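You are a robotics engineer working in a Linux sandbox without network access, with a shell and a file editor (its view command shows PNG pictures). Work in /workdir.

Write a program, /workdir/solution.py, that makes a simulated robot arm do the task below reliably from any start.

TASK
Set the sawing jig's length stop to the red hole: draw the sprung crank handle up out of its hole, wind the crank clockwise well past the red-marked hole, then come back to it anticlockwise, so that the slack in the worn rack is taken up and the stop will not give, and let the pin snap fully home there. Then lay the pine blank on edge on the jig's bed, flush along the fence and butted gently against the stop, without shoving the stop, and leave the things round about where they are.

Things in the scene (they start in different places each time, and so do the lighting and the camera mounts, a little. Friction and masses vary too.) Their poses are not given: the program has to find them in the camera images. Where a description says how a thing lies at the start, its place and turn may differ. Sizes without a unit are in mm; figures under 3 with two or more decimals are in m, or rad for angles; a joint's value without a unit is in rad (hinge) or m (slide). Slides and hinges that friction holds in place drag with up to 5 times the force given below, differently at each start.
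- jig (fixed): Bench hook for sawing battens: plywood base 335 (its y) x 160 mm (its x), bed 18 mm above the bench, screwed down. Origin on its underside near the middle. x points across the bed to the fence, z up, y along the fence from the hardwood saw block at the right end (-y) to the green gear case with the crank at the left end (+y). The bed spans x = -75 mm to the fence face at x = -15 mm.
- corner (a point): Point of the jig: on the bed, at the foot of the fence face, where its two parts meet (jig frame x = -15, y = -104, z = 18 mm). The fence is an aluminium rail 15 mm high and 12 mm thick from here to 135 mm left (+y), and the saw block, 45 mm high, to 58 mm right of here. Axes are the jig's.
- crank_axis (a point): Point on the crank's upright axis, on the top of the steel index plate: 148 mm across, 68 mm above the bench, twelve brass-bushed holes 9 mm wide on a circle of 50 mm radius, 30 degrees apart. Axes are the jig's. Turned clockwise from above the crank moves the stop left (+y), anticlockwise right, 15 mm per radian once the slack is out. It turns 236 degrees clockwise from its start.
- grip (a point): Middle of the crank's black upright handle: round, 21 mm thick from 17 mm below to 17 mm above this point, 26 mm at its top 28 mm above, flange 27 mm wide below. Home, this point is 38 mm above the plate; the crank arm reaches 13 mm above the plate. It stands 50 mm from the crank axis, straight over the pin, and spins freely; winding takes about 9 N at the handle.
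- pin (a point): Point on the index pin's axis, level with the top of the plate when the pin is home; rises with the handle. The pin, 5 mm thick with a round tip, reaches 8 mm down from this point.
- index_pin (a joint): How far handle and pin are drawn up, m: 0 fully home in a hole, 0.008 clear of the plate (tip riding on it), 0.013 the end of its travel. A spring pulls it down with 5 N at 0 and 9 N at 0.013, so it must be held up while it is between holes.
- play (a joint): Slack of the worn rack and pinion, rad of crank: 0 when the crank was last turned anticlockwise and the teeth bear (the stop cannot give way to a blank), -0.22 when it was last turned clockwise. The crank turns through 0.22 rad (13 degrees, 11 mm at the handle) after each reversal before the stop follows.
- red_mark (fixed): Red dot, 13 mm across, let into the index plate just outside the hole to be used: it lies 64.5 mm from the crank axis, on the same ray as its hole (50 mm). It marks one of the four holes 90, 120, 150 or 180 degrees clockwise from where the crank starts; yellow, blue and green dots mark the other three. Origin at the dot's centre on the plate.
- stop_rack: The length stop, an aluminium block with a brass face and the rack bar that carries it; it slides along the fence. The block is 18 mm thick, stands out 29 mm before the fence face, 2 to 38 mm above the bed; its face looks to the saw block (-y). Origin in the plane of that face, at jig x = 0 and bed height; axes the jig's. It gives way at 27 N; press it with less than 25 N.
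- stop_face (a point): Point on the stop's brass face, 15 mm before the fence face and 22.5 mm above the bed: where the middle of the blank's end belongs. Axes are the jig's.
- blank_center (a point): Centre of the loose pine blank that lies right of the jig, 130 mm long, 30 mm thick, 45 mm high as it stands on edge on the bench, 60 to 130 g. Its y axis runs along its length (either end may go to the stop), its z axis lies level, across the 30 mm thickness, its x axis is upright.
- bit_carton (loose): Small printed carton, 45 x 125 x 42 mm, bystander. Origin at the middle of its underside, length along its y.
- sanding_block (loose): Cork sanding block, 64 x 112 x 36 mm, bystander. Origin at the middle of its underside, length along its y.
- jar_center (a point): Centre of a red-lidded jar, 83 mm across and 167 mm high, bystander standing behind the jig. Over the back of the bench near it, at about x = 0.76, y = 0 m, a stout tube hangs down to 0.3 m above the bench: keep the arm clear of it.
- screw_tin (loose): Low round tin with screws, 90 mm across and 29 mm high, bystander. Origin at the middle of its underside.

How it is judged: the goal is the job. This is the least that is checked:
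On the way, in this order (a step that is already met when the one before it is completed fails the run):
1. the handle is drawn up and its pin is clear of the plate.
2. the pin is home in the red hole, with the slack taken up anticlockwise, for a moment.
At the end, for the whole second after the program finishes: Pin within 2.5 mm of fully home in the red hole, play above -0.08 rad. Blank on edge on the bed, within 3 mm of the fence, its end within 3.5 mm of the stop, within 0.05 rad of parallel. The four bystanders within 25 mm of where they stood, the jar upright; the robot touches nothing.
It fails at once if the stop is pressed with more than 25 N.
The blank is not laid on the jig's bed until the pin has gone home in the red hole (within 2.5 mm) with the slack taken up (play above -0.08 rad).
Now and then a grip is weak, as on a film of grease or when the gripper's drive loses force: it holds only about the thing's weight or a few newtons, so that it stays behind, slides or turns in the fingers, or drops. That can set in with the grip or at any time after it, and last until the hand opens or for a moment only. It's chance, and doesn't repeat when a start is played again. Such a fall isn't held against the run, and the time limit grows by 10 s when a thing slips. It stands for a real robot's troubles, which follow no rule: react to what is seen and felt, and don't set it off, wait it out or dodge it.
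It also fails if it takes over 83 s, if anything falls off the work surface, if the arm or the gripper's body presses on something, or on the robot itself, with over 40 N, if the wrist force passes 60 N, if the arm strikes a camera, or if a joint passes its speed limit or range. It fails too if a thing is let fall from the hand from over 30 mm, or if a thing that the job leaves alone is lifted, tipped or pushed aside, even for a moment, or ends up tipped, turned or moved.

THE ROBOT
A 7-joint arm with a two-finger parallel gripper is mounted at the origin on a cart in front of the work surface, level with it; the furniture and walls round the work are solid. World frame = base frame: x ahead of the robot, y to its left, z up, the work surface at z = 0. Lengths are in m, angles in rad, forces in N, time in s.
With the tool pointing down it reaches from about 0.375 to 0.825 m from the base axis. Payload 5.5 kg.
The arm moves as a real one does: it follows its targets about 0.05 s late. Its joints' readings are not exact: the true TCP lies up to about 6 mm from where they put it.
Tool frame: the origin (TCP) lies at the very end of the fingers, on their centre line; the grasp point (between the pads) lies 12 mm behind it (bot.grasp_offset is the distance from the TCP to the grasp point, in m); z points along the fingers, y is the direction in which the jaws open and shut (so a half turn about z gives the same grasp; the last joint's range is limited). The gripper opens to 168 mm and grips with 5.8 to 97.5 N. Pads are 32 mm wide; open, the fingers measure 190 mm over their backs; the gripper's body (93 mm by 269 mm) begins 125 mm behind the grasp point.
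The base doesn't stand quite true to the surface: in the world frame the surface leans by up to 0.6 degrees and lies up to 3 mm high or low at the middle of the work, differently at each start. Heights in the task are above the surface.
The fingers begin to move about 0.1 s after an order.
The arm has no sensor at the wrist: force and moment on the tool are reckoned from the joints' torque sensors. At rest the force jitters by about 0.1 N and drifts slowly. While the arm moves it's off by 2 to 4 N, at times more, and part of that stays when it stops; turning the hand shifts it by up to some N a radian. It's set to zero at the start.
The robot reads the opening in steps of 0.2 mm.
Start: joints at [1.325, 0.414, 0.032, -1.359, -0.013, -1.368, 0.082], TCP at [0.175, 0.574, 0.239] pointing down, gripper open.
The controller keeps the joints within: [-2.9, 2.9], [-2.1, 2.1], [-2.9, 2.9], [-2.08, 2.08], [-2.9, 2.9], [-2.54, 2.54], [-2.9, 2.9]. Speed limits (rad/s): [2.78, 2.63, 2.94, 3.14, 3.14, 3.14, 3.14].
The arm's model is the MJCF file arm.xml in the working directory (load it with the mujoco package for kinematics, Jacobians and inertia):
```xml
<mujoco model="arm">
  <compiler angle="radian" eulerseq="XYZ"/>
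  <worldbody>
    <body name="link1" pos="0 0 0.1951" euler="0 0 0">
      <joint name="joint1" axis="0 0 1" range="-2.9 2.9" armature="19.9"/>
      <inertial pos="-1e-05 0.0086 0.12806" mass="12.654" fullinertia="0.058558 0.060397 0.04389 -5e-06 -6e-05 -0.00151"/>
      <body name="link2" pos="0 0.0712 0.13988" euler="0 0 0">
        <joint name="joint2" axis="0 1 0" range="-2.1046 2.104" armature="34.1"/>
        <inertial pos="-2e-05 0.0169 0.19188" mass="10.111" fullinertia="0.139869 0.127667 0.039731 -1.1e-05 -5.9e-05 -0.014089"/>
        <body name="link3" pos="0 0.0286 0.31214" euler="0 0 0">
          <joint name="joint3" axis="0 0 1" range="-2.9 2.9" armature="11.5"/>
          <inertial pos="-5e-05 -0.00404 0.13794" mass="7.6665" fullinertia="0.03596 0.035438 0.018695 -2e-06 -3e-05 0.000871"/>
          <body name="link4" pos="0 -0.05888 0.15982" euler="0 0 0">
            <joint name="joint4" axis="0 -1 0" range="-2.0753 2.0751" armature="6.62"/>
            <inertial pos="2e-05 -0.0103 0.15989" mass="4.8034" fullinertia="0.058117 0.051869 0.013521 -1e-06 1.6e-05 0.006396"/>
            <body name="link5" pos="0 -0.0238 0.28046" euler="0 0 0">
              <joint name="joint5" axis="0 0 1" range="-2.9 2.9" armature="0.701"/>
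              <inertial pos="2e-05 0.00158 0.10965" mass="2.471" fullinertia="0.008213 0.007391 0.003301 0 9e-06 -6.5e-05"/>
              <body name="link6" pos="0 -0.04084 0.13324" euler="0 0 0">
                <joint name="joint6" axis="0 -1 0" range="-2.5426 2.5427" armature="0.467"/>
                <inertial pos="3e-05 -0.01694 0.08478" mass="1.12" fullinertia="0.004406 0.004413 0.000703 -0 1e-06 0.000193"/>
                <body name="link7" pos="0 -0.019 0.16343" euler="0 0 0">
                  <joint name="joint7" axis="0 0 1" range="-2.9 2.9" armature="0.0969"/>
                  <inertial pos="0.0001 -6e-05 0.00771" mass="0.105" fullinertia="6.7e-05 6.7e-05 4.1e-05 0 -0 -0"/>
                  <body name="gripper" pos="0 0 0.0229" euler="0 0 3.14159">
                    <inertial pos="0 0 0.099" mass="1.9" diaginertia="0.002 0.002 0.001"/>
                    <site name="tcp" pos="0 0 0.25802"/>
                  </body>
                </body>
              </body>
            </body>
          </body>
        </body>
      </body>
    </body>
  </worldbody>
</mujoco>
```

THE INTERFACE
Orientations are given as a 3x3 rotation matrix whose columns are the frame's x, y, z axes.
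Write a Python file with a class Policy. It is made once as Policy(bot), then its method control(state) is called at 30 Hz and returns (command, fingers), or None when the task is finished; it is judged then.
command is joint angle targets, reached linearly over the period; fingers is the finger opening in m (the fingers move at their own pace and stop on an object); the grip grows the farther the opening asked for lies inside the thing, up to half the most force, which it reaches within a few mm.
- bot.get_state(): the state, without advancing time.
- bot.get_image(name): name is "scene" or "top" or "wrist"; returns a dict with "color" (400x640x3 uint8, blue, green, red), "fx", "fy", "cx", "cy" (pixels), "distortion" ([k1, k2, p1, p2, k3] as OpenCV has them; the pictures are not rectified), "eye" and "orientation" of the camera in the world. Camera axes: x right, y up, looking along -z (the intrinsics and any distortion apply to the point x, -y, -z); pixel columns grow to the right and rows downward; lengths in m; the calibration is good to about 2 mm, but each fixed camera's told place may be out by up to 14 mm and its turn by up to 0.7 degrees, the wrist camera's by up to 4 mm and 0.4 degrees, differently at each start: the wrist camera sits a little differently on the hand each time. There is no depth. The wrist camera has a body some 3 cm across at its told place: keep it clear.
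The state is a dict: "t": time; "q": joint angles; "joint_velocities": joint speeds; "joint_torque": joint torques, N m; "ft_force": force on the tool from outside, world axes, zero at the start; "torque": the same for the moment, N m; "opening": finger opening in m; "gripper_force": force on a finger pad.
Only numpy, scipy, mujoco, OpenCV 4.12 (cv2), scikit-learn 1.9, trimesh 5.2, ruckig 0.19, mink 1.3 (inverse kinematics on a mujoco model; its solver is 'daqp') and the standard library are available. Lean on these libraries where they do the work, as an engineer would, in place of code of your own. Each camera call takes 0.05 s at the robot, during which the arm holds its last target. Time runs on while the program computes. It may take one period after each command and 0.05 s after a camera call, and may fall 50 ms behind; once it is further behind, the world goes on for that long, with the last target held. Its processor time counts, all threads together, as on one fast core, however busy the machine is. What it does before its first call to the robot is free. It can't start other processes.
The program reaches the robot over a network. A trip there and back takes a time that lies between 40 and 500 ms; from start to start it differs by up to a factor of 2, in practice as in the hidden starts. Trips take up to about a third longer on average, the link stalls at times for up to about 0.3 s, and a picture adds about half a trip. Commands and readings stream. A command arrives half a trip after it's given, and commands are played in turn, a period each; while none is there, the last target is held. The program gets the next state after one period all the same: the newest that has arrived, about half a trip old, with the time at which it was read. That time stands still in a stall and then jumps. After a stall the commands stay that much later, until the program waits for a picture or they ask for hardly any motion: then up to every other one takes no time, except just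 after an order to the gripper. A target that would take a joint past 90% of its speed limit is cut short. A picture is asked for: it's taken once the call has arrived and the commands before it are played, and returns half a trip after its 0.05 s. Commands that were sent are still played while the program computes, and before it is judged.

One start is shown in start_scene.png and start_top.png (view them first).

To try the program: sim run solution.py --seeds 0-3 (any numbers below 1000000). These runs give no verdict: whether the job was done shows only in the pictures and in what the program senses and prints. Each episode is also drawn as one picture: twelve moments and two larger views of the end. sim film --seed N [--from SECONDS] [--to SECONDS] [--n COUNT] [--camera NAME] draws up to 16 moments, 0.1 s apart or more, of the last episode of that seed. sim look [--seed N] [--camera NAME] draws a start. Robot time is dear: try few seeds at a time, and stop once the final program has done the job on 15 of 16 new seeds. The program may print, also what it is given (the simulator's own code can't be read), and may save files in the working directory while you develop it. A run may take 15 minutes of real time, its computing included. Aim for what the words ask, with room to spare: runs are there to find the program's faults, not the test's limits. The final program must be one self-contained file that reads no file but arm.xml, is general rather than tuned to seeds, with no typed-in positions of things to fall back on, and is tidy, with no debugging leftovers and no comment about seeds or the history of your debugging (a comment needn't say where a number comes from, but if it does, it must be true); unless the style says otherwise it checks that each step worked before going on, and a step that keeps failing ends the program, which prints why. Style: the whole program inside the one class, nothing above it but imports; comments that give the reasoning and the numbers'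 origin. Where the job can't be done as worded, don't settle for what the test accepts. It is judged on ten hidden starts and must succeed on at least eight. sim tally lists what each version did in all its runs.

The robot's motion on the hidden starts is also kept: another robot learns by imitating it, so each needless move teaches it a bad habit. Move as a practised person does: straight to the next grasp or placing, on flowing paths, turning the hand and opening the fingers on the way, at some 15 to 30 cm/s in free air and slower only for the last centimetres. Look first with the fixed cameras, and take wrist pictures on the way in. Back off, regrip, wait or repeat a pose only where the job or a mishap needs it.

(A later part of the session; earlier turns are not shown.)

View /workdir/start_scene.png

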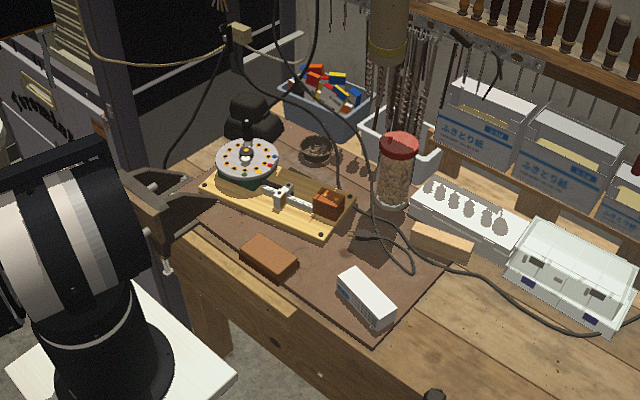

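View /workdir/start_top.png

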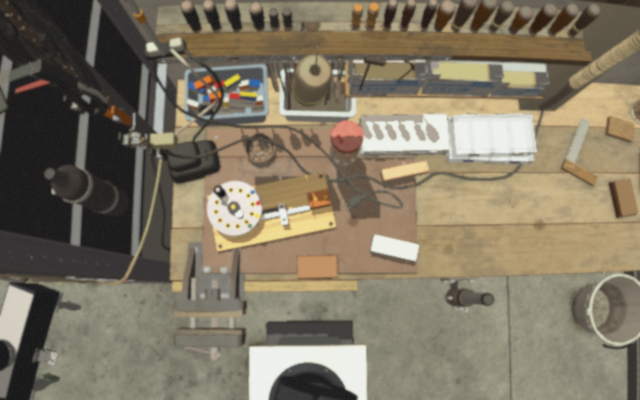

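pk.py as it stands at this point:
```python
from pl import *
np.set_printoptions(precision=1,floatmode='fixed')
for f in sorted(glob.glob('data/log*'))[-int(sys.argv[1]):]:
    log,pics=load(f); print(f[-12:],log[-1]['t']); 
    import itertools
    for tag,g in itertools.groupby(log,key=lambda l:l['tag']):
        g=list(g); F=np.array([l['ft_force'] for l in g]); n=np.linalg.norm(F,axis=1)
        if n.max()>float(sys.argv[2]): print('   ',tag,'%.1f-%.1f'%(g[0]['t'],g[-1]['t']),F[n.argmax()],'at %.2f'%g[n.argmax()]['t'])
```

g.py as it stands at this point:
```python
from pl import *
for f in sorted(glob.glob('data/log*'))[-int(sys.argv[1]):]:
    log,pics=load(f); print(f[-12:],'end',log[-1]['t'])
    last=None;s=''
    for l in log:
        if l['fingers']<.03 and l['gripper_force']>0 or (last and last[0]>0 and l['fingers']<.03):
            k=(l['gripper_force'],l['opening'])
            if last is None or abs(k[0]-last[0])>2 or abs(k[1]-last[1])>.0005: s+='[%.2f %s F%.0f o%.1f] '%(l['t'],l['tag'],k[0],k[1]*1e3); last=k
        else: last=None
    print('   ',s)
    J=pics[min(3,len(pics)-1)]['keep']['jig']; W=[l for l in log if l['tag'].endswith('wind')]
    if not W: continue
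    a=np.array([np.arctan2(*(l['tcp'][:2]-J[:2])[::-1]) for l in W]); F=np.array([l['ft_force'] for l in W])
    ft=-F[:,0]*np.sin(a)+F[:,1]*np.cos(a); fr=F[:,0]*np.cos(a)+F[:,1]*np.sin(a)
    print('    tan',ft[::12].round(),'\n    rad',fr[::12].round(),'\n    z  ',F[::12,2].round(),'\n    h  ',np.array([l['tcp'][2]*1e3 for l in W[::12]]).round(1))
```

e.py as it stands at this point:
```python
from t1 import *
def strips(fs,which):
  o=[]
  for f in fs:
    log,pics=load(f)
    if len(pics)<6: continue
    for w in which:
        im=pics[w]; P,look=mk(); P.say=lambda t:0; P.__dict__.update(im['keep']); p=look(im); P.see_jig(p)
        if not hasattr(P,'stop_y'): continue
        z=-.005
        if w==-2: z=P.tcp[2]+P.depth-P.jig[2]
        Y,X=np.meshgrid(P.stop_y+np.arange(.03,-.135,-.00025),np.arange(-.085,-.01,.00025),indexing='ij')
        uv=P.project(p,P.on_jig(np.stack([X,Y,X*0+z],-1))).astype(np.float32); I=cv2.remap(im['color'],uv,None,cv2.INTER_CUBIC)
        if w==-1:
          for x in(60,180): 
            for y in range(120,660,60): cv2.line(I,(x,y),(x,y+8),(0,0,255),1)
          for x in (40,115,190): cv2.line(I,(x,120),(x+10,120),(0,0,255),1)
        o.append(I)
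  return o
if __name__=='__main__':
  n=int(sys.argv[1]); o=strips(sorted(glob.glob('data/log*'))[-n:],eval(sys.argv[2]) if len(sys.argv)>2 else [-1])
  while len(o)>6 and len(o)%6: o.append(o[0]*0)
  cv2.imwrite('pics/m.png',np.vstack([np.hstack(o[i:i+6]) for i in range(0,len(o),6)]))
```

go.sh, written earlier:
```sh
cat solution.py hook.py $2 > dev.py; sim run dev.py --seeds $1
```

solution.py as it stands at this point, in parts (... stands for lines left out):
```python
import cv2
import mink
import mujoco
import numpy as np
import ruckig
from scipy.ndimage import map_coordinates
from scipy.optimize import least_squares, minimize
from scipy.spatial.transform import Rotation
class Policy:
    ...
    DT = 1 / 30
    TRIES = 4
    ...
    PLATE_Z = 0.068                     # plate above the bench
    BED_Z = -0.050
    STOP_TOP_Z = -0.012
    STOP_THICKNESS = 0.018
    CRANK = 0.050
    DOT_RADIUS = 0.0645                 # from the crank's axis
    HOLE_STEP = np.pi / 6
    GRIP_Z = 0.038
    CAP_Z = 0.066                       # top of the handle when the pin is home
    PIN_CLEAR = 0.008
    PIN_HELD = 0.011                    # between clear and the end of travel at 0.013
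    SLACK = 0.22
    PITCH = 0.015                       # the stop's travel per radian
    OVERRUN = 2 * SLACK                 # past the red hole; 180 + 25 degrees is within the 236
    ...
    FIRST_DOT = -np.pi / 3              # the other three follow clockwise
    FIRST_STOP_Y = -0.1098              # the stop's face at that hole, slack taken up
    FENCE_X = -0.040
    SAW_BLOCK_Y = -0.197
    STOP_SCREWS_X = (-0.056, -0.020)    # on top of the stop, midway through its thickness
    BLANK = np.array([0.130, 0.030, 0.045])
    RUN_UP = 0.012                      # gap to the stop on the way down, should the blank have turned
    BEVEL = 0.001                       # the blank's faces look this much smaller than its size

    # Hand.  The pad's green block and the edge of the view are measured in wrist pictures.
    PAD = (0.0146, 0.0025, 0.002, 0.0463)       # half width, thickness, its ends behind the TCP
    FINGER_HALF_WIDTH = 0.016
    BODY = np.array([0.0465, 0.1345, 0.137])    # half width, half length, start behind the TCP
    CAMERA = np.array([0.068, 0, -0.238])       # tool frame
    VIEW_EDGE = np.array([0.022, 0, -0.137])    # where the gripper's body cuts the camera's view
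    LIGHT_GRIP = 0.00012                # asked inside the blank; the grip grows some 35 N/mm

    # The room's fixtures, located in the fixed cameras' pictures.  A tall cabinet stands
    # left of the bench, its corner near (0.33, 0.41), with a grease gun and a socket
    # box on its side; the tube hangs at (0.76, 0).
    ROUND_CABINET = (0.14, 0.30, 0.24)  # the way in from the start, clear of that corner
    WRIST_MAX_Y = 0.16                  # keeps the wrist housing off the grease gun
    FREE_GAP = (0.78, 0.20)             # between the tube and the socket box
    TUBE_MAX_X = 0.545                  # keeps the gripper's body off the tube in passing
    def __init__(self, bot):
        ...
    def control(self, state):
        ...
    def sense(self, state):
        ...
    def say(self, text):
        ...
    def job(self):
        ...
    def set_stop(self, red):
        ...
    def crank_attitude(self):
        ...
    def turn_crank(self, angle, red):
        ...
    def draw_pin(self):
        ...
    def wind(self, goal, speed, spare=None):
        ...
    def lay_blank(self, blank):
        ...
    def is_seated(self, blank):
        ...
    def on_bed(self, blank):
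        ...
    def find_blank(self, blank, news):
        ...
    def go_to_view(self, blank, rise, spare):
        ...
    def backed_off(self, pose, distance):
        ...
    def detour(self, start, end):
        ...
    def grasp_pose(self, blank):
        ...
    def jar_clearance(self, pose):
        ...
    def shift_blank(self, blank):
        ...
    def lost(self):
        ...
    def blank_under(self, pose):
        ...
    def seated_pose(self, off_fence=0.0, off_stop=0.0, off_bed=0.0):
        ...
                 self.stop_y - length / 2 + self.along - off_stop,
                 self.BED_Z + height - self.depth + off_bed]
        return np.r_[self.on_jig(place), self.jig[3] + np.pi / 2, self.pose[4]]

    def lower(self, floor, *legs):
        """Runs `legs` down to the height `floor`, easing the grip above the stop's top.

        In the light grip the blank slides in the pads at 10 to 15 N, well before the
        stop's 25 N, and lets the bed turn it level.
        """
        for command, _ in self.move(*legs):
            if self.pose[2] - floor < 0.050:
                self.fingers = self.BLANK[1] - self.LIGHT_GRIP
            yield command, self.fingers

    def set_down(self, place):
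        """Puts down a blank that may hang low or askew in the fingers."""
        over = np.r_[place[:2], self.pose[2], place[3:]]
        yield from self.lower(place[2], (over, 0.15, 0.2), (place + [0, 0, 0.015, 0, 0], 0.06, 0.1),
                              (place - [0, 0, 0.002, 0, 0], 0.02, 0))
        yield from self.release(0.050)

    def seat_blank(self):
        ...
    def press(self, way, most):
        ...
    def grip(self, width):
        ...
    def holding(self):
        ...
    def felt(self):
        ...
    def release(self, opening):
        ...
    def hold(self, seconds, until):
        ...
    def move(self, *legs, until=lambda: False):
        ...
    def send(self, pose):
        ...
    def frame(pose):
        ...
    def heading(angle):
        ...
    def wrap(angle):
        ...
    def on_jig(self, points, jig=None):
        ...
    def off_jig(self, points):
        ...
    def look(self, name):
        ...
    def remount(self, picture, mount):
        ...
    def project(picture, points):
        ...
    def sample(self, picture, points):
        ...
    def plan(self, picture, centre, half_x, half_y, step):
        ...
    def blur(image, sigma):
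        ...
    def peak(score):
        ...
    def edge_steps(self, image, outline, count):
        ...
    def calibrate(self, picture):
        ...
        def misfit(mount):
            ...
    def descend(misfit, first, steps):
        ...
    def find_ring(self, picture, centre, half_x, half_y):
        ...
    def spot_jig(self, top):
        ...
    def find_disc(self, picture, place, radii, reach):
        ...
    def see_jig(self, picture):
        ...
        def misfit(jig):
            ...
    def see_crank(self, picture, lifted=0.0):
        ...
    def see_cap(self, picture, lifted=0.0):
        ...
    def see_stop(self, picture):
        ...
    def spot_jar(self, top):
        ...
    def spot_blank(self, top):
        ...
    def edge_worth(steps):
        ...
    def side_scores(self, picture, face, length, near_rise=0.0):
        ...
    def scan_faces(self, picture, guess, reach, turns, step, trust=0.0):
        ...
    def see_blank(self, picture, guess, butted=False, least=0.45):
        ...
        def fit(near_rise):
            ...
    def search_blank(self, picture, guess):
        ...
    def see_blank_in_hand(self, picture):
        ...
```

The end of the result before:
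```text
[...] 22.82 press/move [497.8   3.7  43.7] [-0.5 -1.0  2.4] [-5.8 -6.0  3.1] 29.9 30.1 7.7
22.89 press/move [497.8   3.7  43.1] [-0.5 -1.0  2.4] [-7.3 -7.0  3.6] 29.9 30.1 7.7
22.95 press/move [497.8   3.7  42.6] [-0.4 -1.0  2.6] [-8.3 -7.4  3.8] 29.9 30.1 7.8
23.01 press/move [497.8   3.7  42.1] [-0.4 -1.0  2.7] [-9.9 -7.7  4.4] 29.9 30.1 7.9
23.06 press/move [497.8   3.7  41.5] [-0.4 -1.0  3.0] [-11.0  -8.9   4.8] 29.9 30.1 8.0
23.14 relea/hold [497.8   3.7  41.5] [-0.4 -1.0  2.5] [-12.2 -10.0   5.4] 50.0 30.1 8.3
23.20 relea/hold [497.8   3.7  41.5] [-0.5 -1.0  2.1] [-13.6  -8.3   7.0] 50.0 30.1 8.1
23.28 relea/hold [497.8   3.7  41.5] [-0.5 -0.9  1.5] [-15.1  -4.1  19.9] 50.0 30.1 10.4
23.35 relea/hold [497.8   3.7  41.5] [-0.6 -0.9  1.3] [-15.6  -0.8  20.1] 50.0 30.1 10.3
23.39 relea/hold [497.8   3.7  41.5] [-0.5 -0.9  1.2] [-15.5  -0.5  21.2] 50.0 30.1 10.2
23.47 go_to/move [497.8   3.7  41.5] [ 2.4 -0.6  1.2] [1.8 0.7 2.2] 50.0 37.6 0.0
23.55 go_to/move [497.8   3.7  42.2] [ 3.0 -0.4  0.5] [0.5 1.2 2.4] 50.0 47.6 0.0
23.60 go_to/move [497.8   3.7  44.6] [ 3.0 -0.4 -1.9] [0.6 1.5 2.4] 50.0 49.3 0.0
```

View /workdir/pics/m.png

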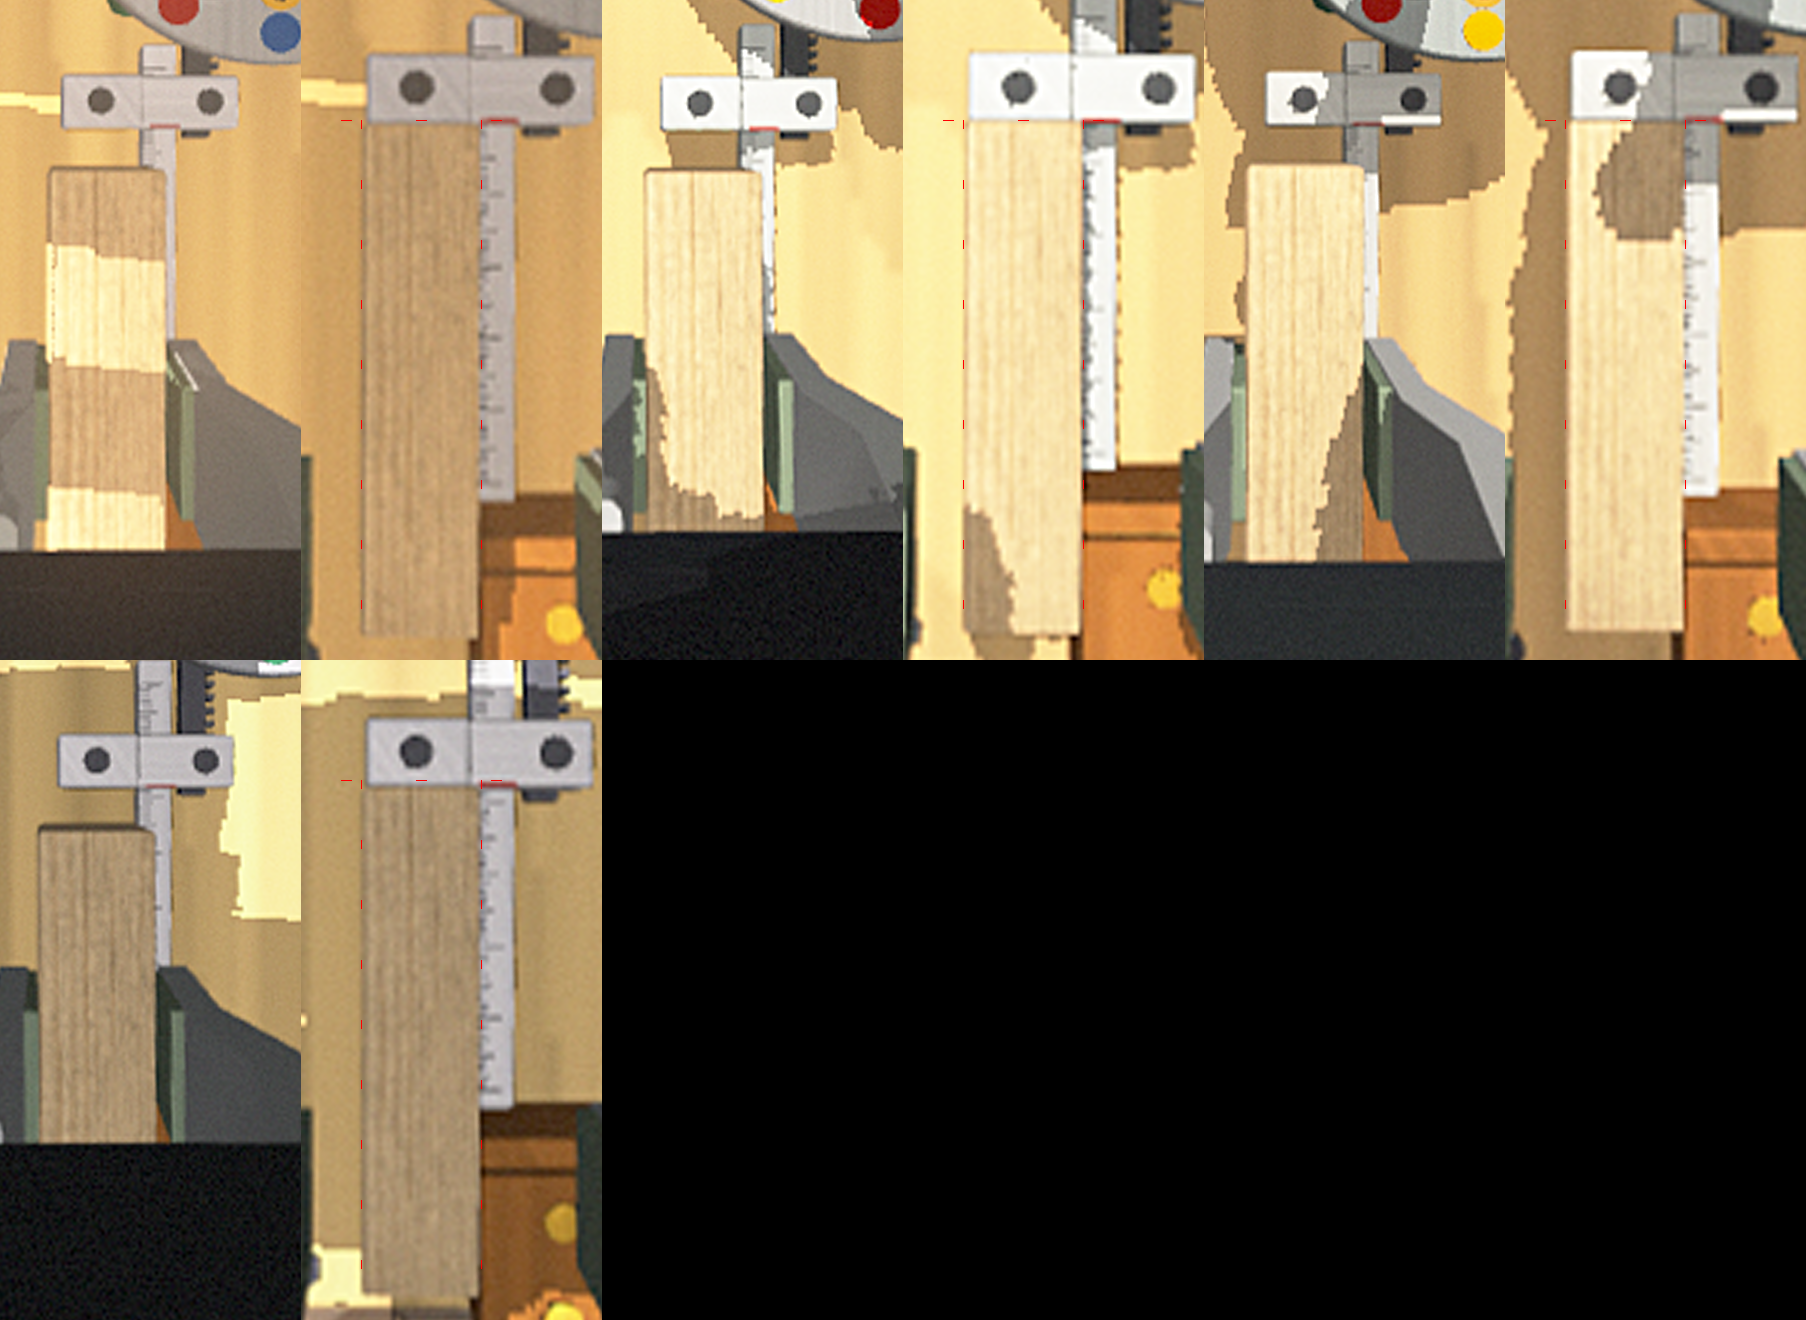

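```bash
cd /workdir && cat > x.py <<'EOF'
exec(open('ed.py').read())
rep("""    LIGHT_GRIP = 0.00012                # asked inside the blank; the grip grows some 35 N/mm
""","""    GRIP_RATE = 35e3                    # N on a pad per m asked inside the blank, measured
    LIGHT_GRIP = 5.5                    # N on a pad: four times the heaviest blank's weight
""")
between("        In the light grip the blank slides","    def set_down",'''        With the pads' friction of up to 1.2, the blank slides in the light grip at 13 N
        or less, well before the stop's 25 N, and the bed can turn it level.
        """
        settled = 0
        for command, _ in self.move(*legs):
            if self.pose[2] - floor < 0.050 and settled < 5:
                # Just inside the blank the grip comes out at 5 to 11 N; once it has, trim it.
                self.fingers = self.BLANK[1] - 0.00012
                force = self.state["gripper_force"]
                settled += force < 15
                if settled == 5:
                    self.fingers += max(force - self.LIGHT_GRIP, 0) / self.GRIP_RATE
            yield command, self.fingers

''')
save()
EOF
python x.py; sh go.sh 111-112,114-115; python pk.py 4 9; python g.py 4 | grep -v -E "tan|rad|z  |h  "; python e.py 4 [-1]
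```

```text
seed 111: ran (26.52 s, 0.18 s of it while the program computed)
  peaks (forces smoothed over 0.04 s; joint_speed as a share of its limit): {'wrist_N': 20.72, 'joint_speed': 0.41}
  printed:
     14.1 s  pin +0.4 mm from the red hole's centre, stop -0.0 mm from its mark
     25.0 s  blank -1.1 mm from the fence, -0.2 mm from the stop, -0.004 rad askew
     25.0 s  done
seed 112: ran (25.55 s, 0.14 s of it while the program computed)
  peaks (forces smoothed over 0.04 s; joint_speed as a share of its limit): {'wrist_N': 15.81, 'joint_speed': 0.37}
  printed:
     13.3 s  pin +0.6 mm from the red hole's centre, stop -0.2 mm from its mark
     24.1 s  blank -1.1 mm from the fence, -1.0 mm from the stop, -0.013 rad askew
     24.1 s  done
seed 114: ran (25.01 s, 0.14 s of it while the program computed)
  peaks (forces smoothed over 0.04 s; joint_speed as a share of its limit): {'wrist_N': 15.35, 'joint_speed': 0.43}
  printed:
     13.2 s  pin +0.3 mm from the red hole's centre, stop +0.2 mm from its mark
     23.5 s  blank -0.6 mm from the fence, -0.5 mm from the stop, -0.002 rad askew
     23.5 s  done
seed 115: ran (25.57 s, 0.12 s of it while the program computed)
  peaks (forces smoothed over 0.04 s; joint_speed as a share of its limit): {'wrist_N': 20.56, 'joint_speed': 0.38}
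  printed:
     13.1 s  pin -0.3 mm from the red hole's centre, stop +0.1 mm from its mark
     24.1 s  blank -0.7 mm from the fence, -0.2 mm from the stop, -0.001 rad askew
     24.1 s  done
seed 111 drawn, picture: /workdir/pics/film_36_111.png
seed 112 drawn, picture: /workdir/pics/film_36_112.png
seed 114 drawn, picture: /workdir/pics/film_36_114.png
seed 115 drawn, picture: /workdir/pics/film_36_115.png
4 run
83576057.pkl 24.7333
    turn_/wind 6.3-11.8 [-12.9   8.4  -8.7] at 7.49
    relea/hold 11.8-12.4 [-8.6  4.6 -7.2] at 11.82
    press/move 22.6-23.2 [-11.1  -6.2   3.8] at 23.20
    relea/hold 23.2-23.5 [-16.6  -3.5  10.4] at 23.47
27222851.pkl 23.75
    draw_/hold 6.1-6.2 [-1.4 -1.5 -8.9] at 6.22
    turn_/wind 6.3-11.0 [-9.0  9.5 -6.7] at 7.05
    relea/hold 11.0-11.6 [-7.3  1.8 -7.3] at 11.01
    seat_/move 21.3-21.7 [  0.0 -13.6   1.2] at 21.42
    press/move 21.8-22.1 [-4.3  2.5  9.1] at 21.93
    relea/hold 22.1-22.5 [ 2.9 -0.8 10.4] at 22.24
95558766.pkl 23.25
    draw_/move 5.5-6.0 [-3.8  0.2 -8.7] at 6.05
    draw_/hold 6.1-6.2 [ -4.2   0.7 -10.4] at 6.12
    turn_/wind 6.2-10.9 [  9.7  12.3 -10.0] at 9.83
    relea/hold 10.9-11.6 [-9.8  0.2 -8.4] at 10.93
    relea/hold 21.7-22.0 [-7.6  1.3 11.5] at 21.96
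32678567.pkl 23.6917
    draw_/move 5.5-6.0 [ 1.8 -1.7 -8.9] at 5.85
    turn_/wind 6.1-10.8 [-11.8   7.7  -9.8] at 7.31
    relea/hold 10.8-11.3 [-6.2 -6.4 -7.5] at 11.19
    press/move 21.5-22.2 [-8.0 -3.5  3.8] at 22.16
    relea/hold 22.2-22.5 [-13.6  -3.8  15.1] at 22.48
83576057.pkl end 24.7333
    [5.56 turn_/grip F2 o25.1] [5.58 draw_/move F49 o24.2] [17.85 shift/move F49 o29.9] [20.89 seat_/lower F8 o30.1] [21.35 seat_/lower F6 o30.1] [22.26 seat_/move F2 o30.1] [22.59 press/move F6 o30.1] 
27222851.pkl end 23.75
    [5.53 draw_/move F48 o24.2] [17.10 shift/grip F7 o30.1] [17.12 shift/move F49 o29.9] [20.12 seat_/lower F15 o30.1] [20.15 seat_/lower F10 o30.1] [20.58 seat_/lower F7 o30.1] [21.47 seat_/move F2 o30.1] [21.83 press/move F4 o30.1] 
95558766.pkl end 23.25
    [5.53 draw_/move F49 o24.2] [16.54 shift/grip F6 o30.1] [16.57 shift/move F49 o29.9] [19.32 seat_/lower F12 o30.1] [19.35 seat_/lower F8 o30.1] [19.77 seat_/lower F6 o30.1] [20.69 seat_/move F3 o30.1] 
32678567.pkl end 23.6917
    [5.48 draw_/move F49 o24.2] [16.82 shift/move F49 o29.9] [19.71 seat_/lower F12 o30.1] [19.75 seat_/lower F7 o30.1] [20.96 press/move F4 o30.1]
```

```bash
cd /workdir && sed -i "s/# N on a pad: four times/# N on a pad: about four times/" solution.py && sim run solution.py --seeds 200-203
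```

```text
seed 200: ran (25.67 s, 0.24 s of it while the program computed)
  peaks (forces smoothed over 0.04 s; joint_speed as a share of its limit): {'wrist_N': 18.01, 'joint_speed': 0.42}
  printed:
     13.5 s  pin +0.5 mm from the red hole's centre, stop +0.1 mm from its mark
     24.2 s  blank +0.8 mm from the fence, -0.9 mm from the stop, +0.001 rad askew
     24.2 s  done
seed 201: ran (39.27 s, 0.17 s of it while the program computed)
  peaks (forces smoothed over 0.04 s; joint_speed as a share of its limit): {'wrist_N': 25.7, 'joint_speed': 0.38}
  printed:
     12.8 s  pin -0.8 mm from the red hole's centre, stop +0.8 mm from its mark
     26.8 s  no firm hold of the blank
     31.4 s  no firm hold of the blank
     35.9 s  no firm hold of the blank
     37.9 s  giving up: the blank could not be laid against the stop
seed 202: ran (24.26 s, 0.17 s of it while the program computed)
  peaks (forces smoothed over 0.04 s; joint_speed as a share of its limit): {'wrist_N': 25.76, 'joint_speed': 0.39}
  printed:
     12.4 s  pin -1.3 mm from the red hole's centre, stop +1.2 mm from its mark
     22.8 s  blank -0.2 mm from the fence, +0.4 mm from the stop, -0.001 rad askew
     22.8 s  done
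seed 203: ran (26.98 s, 0.17 s of it while the program computed)
  peaks (forces smoothed over 0.04 s; joint_speed as a share of its limit): {'wrist_N': 18.43, 'joint_speed': 0.41}
  printed:
     14.3 s  pin +0.2 mm from the red hole's centre, stop -0.0 mm from its mark
     25.5 s  blank -0.3 mm from the fence, -0.3 mm from the stop, -0.005 rad askew
     25.5 s  done
seed 200 drawn, picture: /workdir/pics/film_40_200.png
seed 201 drawn, picture: /workdir/pics/film_40_201.png
seed 202 drawn, picture: /workdir/pics/film_40_202.png
seed 203 drawn, picture: /workdir/pics/film_40_203.png
4 run
```

View /workdir/pics/film_40_201.png

```bash
cd /workdir && sim film --seed 201 --from 15 --to 28 --n 16 --camera wrist; sim film --seed 201 --from 17 --to 27 --n 16 --camera scene
```

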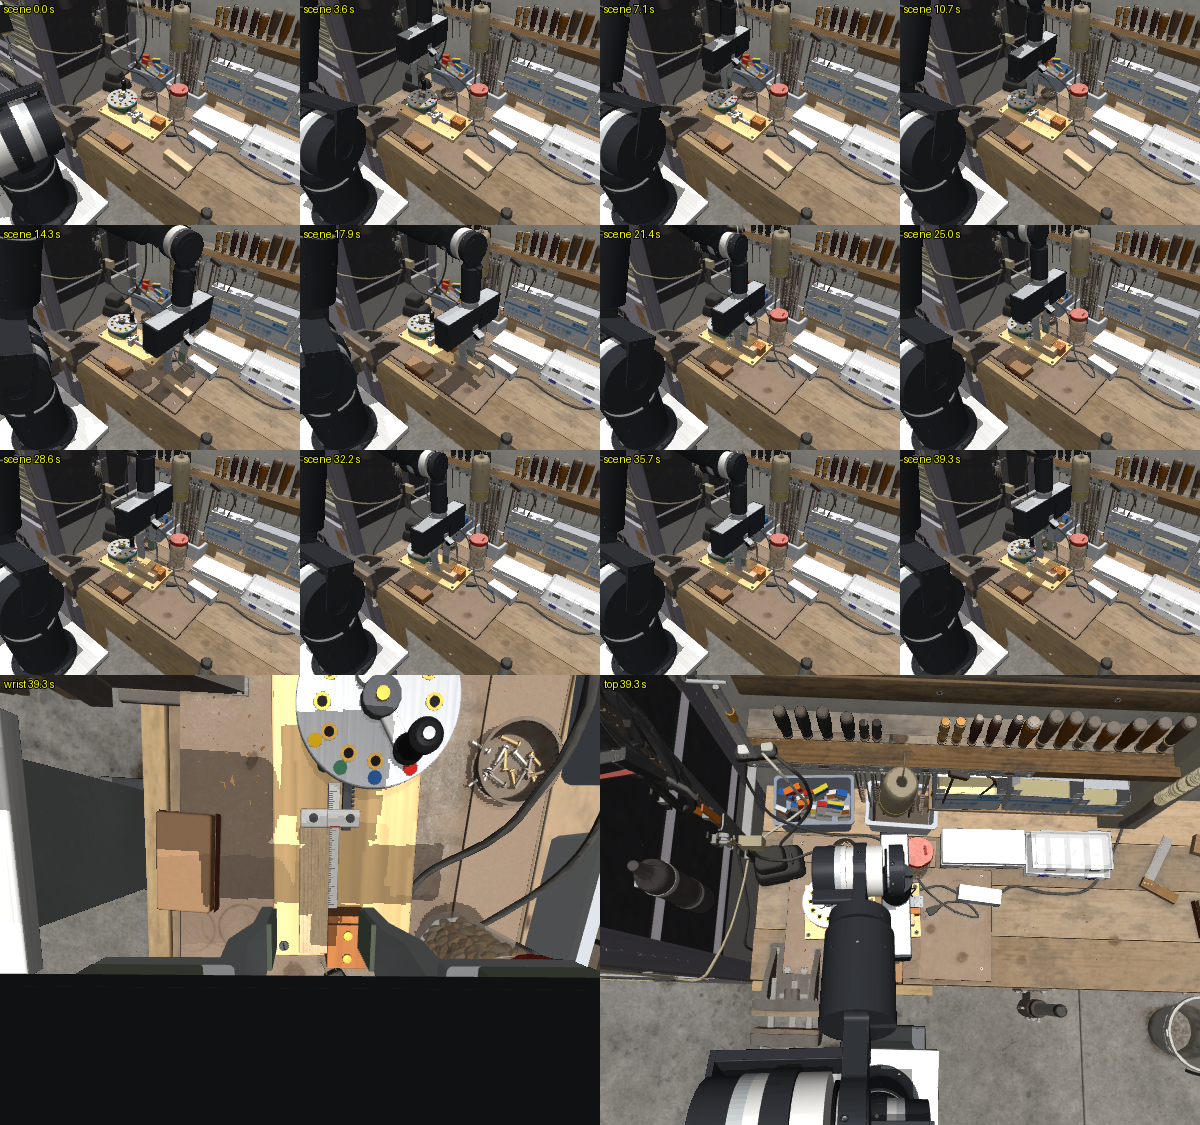

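```text
picture: /workdir/pics/part_2_201.png
picture: /workdir/pics/part_3_201.png
```

```bash
cd /workdir && sh go.sh 201; cat t1.py | head -30; cat t6.py; ls data | wc -l
```

```text
seed 201: ran (39.77 s, 0.2 s of it while the program computed)
  peaks (forces smoothed over 0.04 s; joint_speed as a share of its limit): {'wrist_N': 24.05, 'joint_speed': 0.38}
  printed:
     12.8 s  pin -0.8 mm from the red hole's centre, stop +0.9 mm from its mark
     16.8 s  the grip has weakened: putting the blank back
     31.8 s  no firm hold of the blank
     36.4 s  no firm hold of the blank
     38.3 s  giving up: the blank could not be laid against the stop
seed 201 drawn, picture: /workdir/pics/film_41_201.png
1 run
from pl import *
from solution import Policy
import time
class B:
    grasp_offset=.0115
    def get_image(s,n): return s.im
    def get_state(s): return s.im['st']
def mk():
    b=B(); P=Policy(b)
    def look(im): b.im=im; return P.look(im['name'])
    return P,look
if __name__=='__main__':
  D=pickle.load(open(sorted(glob.glob('data/start*'))[0],'rb')); P,look=mk(); o=[]
  for s in list(range(2,42))+[999]:
    im=dict(D['top'],name='top',st=D['st']); im['color']=cv2.imread(f'looks/top_{s}.png'); t=look(im); t0=time.process_time()
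    P.jig,red=P.spot_jig(t); b=P.spot_blank(t); P.jar=P.spot_jar(t); P.stop_y=-.133+.015*(np.pi/6-red); g=P.grasp_pose(b)
    print(s,P.jig,np.degrees(red).round(),b,P.jar,g[4].round(2),((g-np.r_[b,0])[:3]@P.heading(b[3])).round(3),round(time.process_time()-t0,2))
    I=im['color'].copy()
    for p in [P.jar,b[:3]+.065*P.heading(b[3]),b[:3]-.065*P.heading(b[3]),P.on_jig(.0645*P.heading(red))]: cv2.circle(I,tuple(proj(im,p).round().astype(int)),2,(255,0,0),-1)
    o.append(I[110:280,190:470])
  cv2.imwrite('pics/m.png',np.vstack([np.hstack((o+[o[0]])[i:i+6]) for i in range(0,42,6)]))
  for f in sorted(glob.glob('data/run*')):
    pics=pickle.load(open(f,'rb'))[1]; P,look=mk(); t=look(pics[0]); P.jig,red=P.spot_jig(t); r=P.jig.copy(); b=P.spot_blank(t)
    t0=time.process_time();P.calibrate(look(pics[1]));print(time.process_time()-t0); P.see_crank(look(pics[3])); sh=np.r_[(P.jig-r)[:3],0]; p=look(pics[4]); P.see_jig(p,.005); P.see_stop(p)
  log,pics=load(sorted(glob.glob('data/log*'))[0]); P,look=mk(); t=look(pics[0]); P.jig,red=P.spot_jig(t); P.calibrate(look(pics[1]))
  t0=time.process_time();P.see_crank(look(pics[2]));print(time.process_time()-t0);P.see_crank(look(pics[3]),.001);P.see_crank(look(pics[5]));p=look(pics[6]);P.see_crank(p);P.see_stop(p)
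from t1 import *
for f in sorted(glob.glob('data/log*'))[6:]:
    log,pics=load(f); P,look=mk()
    for im in pics[2:]:
        k=im['keep']
        if 'along' not in k or not .045<im['st']['opening']<.056: continue
        P.__dict__.update(k); p=look(im); P.pose=im['pose']; P.say=lambda t:0; P.see_jig(p); g=P.blank_under(P.seated_pose()); T=[]
        for d in([0,0],):
            b=P.see_blank(p,g+np.r_[P.on_jig(d+[0])-P.jig[:3],0],True)
            T.append(None if b is None else ((P.off_jig(b[:3])-P.off_jig(g[:3]))[:2]*1e3).round(1))
        print(f[-8:-4],im['st']['t'],*T,getattr(P,"dbg",0))
37
```

```bash
cd /workdir && cat > t7.py <<'EOF'
from t1 import *
o=[]
for f in sorted(glob.glob('data/log*'))[6:]:
    log,pics=load(f); P,look=mk()
    for im in pics[2:]:
        k=im['keep']
        if 'along' not in k or not .045<im['st']['opening']<.062: continue
        P.__dict__.update(k); p=look(im); P.pose=im['pose']; P.say=lambda t:0; P.see_jig(p); g=P.blank_under(P.seated_pose())
        if np.linalg.norm(P.pose[:2]-g[:2])>.07: continue
        score,first=P.scan_faces(p,g,.025,np.radians(np.arange(-7,8)),.001,.1)
        ray = (first[:3] - p["eye"]) / (first[2] - p["eye"][2]); doubt=.001
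        face = lambda x: first + np.r_[np.r_[x[:2], 0] + x[2] * ray, x[3]]
        R=[]
        for nr in (0,.038):
            sides = lambda x: P.side_scores(p, face(x), .129, nr)
            best = P.descend(lambda x: 0.01 * (x[2] / doubt) ** 2 - sides(x) @ [0.3, 0.2, 0.3, 0.2],np.zeros(4), [0.0007, 0.0007, doubt / 2, 0.01])
            R.append(sides(best))
        d=(R[1]-R[0])
        print(f[-8:-4],'%.1f %.2f'%(im['st']['t'],score),R[0].round(2),R[1].round(2),d[[0,2]].mean().round(3),d.mean().round(3))
        if d[[0,2]].mean()>0:
            o.append(cv2.resize(im['color'][60:280,270:410],None,fx=3,fy=3,interpolation=cv2.INTER_CUBIC)); cv2.putText(o[-1],f[-8:-4],(5,25),0,1,(0,0,255),2)
cv2.imwrite('pics/m.png',np.hstack(o[:2]+o[-2:]))
EOF
python t7.py
```

View /workdir/pics/m.png

```text
3892 24.9 0.81 [0.79 0.71 0.65 0.53] [0.73 0.72 0.61 0.55] -0.05 -0.017
5336 23.5 0.77 [0.7  0.52 0.74 0.8 ] [0.58 0.77 0.73 0.74] -0.062 0.017
5336 29.7 0.77 [0.72 0.58 0.74 0.82] [0.59 0.78 0.73 0.82] -0.069 0.016
5336 34.8 0.81 [0.72 0.68 0.74 0.72] [0.62 0.75 0.73 0.78] -0.051 0.005
5355 27.5 0.71 [0.64 0.7  0.46 0.68] [0.59 0.67 0.47 0.68] -0.02 -0.016
7348 24.2 0.73 [0.64 0.74 0.55 0.49] [0.62 0.71 0.52 0.49] -0.025 -0.019
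8980 24.5 0.81 [0.73 0.6  0.73 0.76] [0.63 0.63 0.72 0.76] -0.061 -0.023
4580 25.8 0.76 [0.72 0.73 0.54 0.46] [0.69 0.71 0.5  0.45] -0.03 -0.021
9496 24.1 0.67 [0.6  0.67 0.76 0.41] [0.54 0.61 0.73 0.38] -0.04 -0.04
4529 24.9 0.68 [0.67 0.68 0.72 0.46] [0.62 0.69 0.7  0.46] -0.032 -0.014
1229 30.0 0.70 [0.62 0.48 0.55 0.72] [0.53 0.53 0.49 0.72] -0.074 -0.025
1229 35.3 0.69 [0.64 0.55 0.49 0.7 ] [0.64 0.57 0.52 0.7 ] 0.012 0.012
3204 32.3 0.47 [0.42 0.65 0.26 0.28] [0.37 0.16 0.44 0.67] 0.064 0.006
3204 37.6 0.71 [0.61 0.69 0.54 0.49] [0.46 0.65 0.55 0.5 ] -0.071 -0.042
3204 43.1 0.73 [0.63 0.67 0.56 0.49] [0.57 0.65 0.49 0.47] -0.062 -0.042
3204 48.6 0.73 [0.62 0.69 0.55 0.48] [0.58 0.65 0.5  0.47] -0.049 -0.04
4074 28.8 0.74 [0.61 0.66 0.57 0.51] [0.58 0.63 0.54 0.47] -0.031 -0.033
1443 30.8 0.72 [0.64 0.56 0.65 0.62] [0.57 0.58 0.63 0.7 ] -0.045 0.004
5869 36.1 0.57 [0.57 0.32 0.46 0.72] [0.67 0.38 0.49 0.72] 0.057 0.042
5869 41.9 0.64 [0.65 0.59 0.4  0.72] [0.65 0.38 0.48 0.72] 0.041 -0.03
0626 24.6 0.66 [0.61 0.63 0.5  0.48] [0.58 0.62 0.47 0.38] -0.031 -0.04
3148 24.3 0.74 [0.7  0.61 0.5  0.66] [0.72 0.63 0.52 0.46] 0.02 -0.037
5099 24.9 0.79 [0.59 0.64 0.76 0.74] [0.54 0.36 0.74 0.73] -0.04 -0.09
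7073 22.8 0.72 [0.68 0.68 0.53 0.68] [0.69 0.72 0.53 0.73] 0.006 0.024
6057 25.0 0.68 [0.57 0.62 0.55 0.5 ] [0.43 0.62 0.55 0.43] -0.067 -0.049
2851 24.1 0.73 [0.71 0.64 0.49 0.62] [0.72 0.64 0.52 0.45] 0.024 -0.03
8766 23.5 0.76 [0.71 0.64 0.56 0.59] [0.72 0.59 0.48 0.54] -0.037 -0.043
8567 24.1 0.75 [0.74 0.72 0.61 0.51] [0.61 0.73 0.5  0.51] -0.121 -0.06
8411 29.1 0.77 [0.64 0.71 0.55 0.64] [0.67 0.71 0.64 0.69] 0.061 0.044
8411 33.7 0.72 [0.67 0.71 0.51 0.49] [0.69 0.43 0.63 0.55] 0.067 -0.023
8411 38.3 0.73 [0.62 0.7  0.5  0.66] [0.68 0.7  0.6  0.69] 0.078 0.044
```

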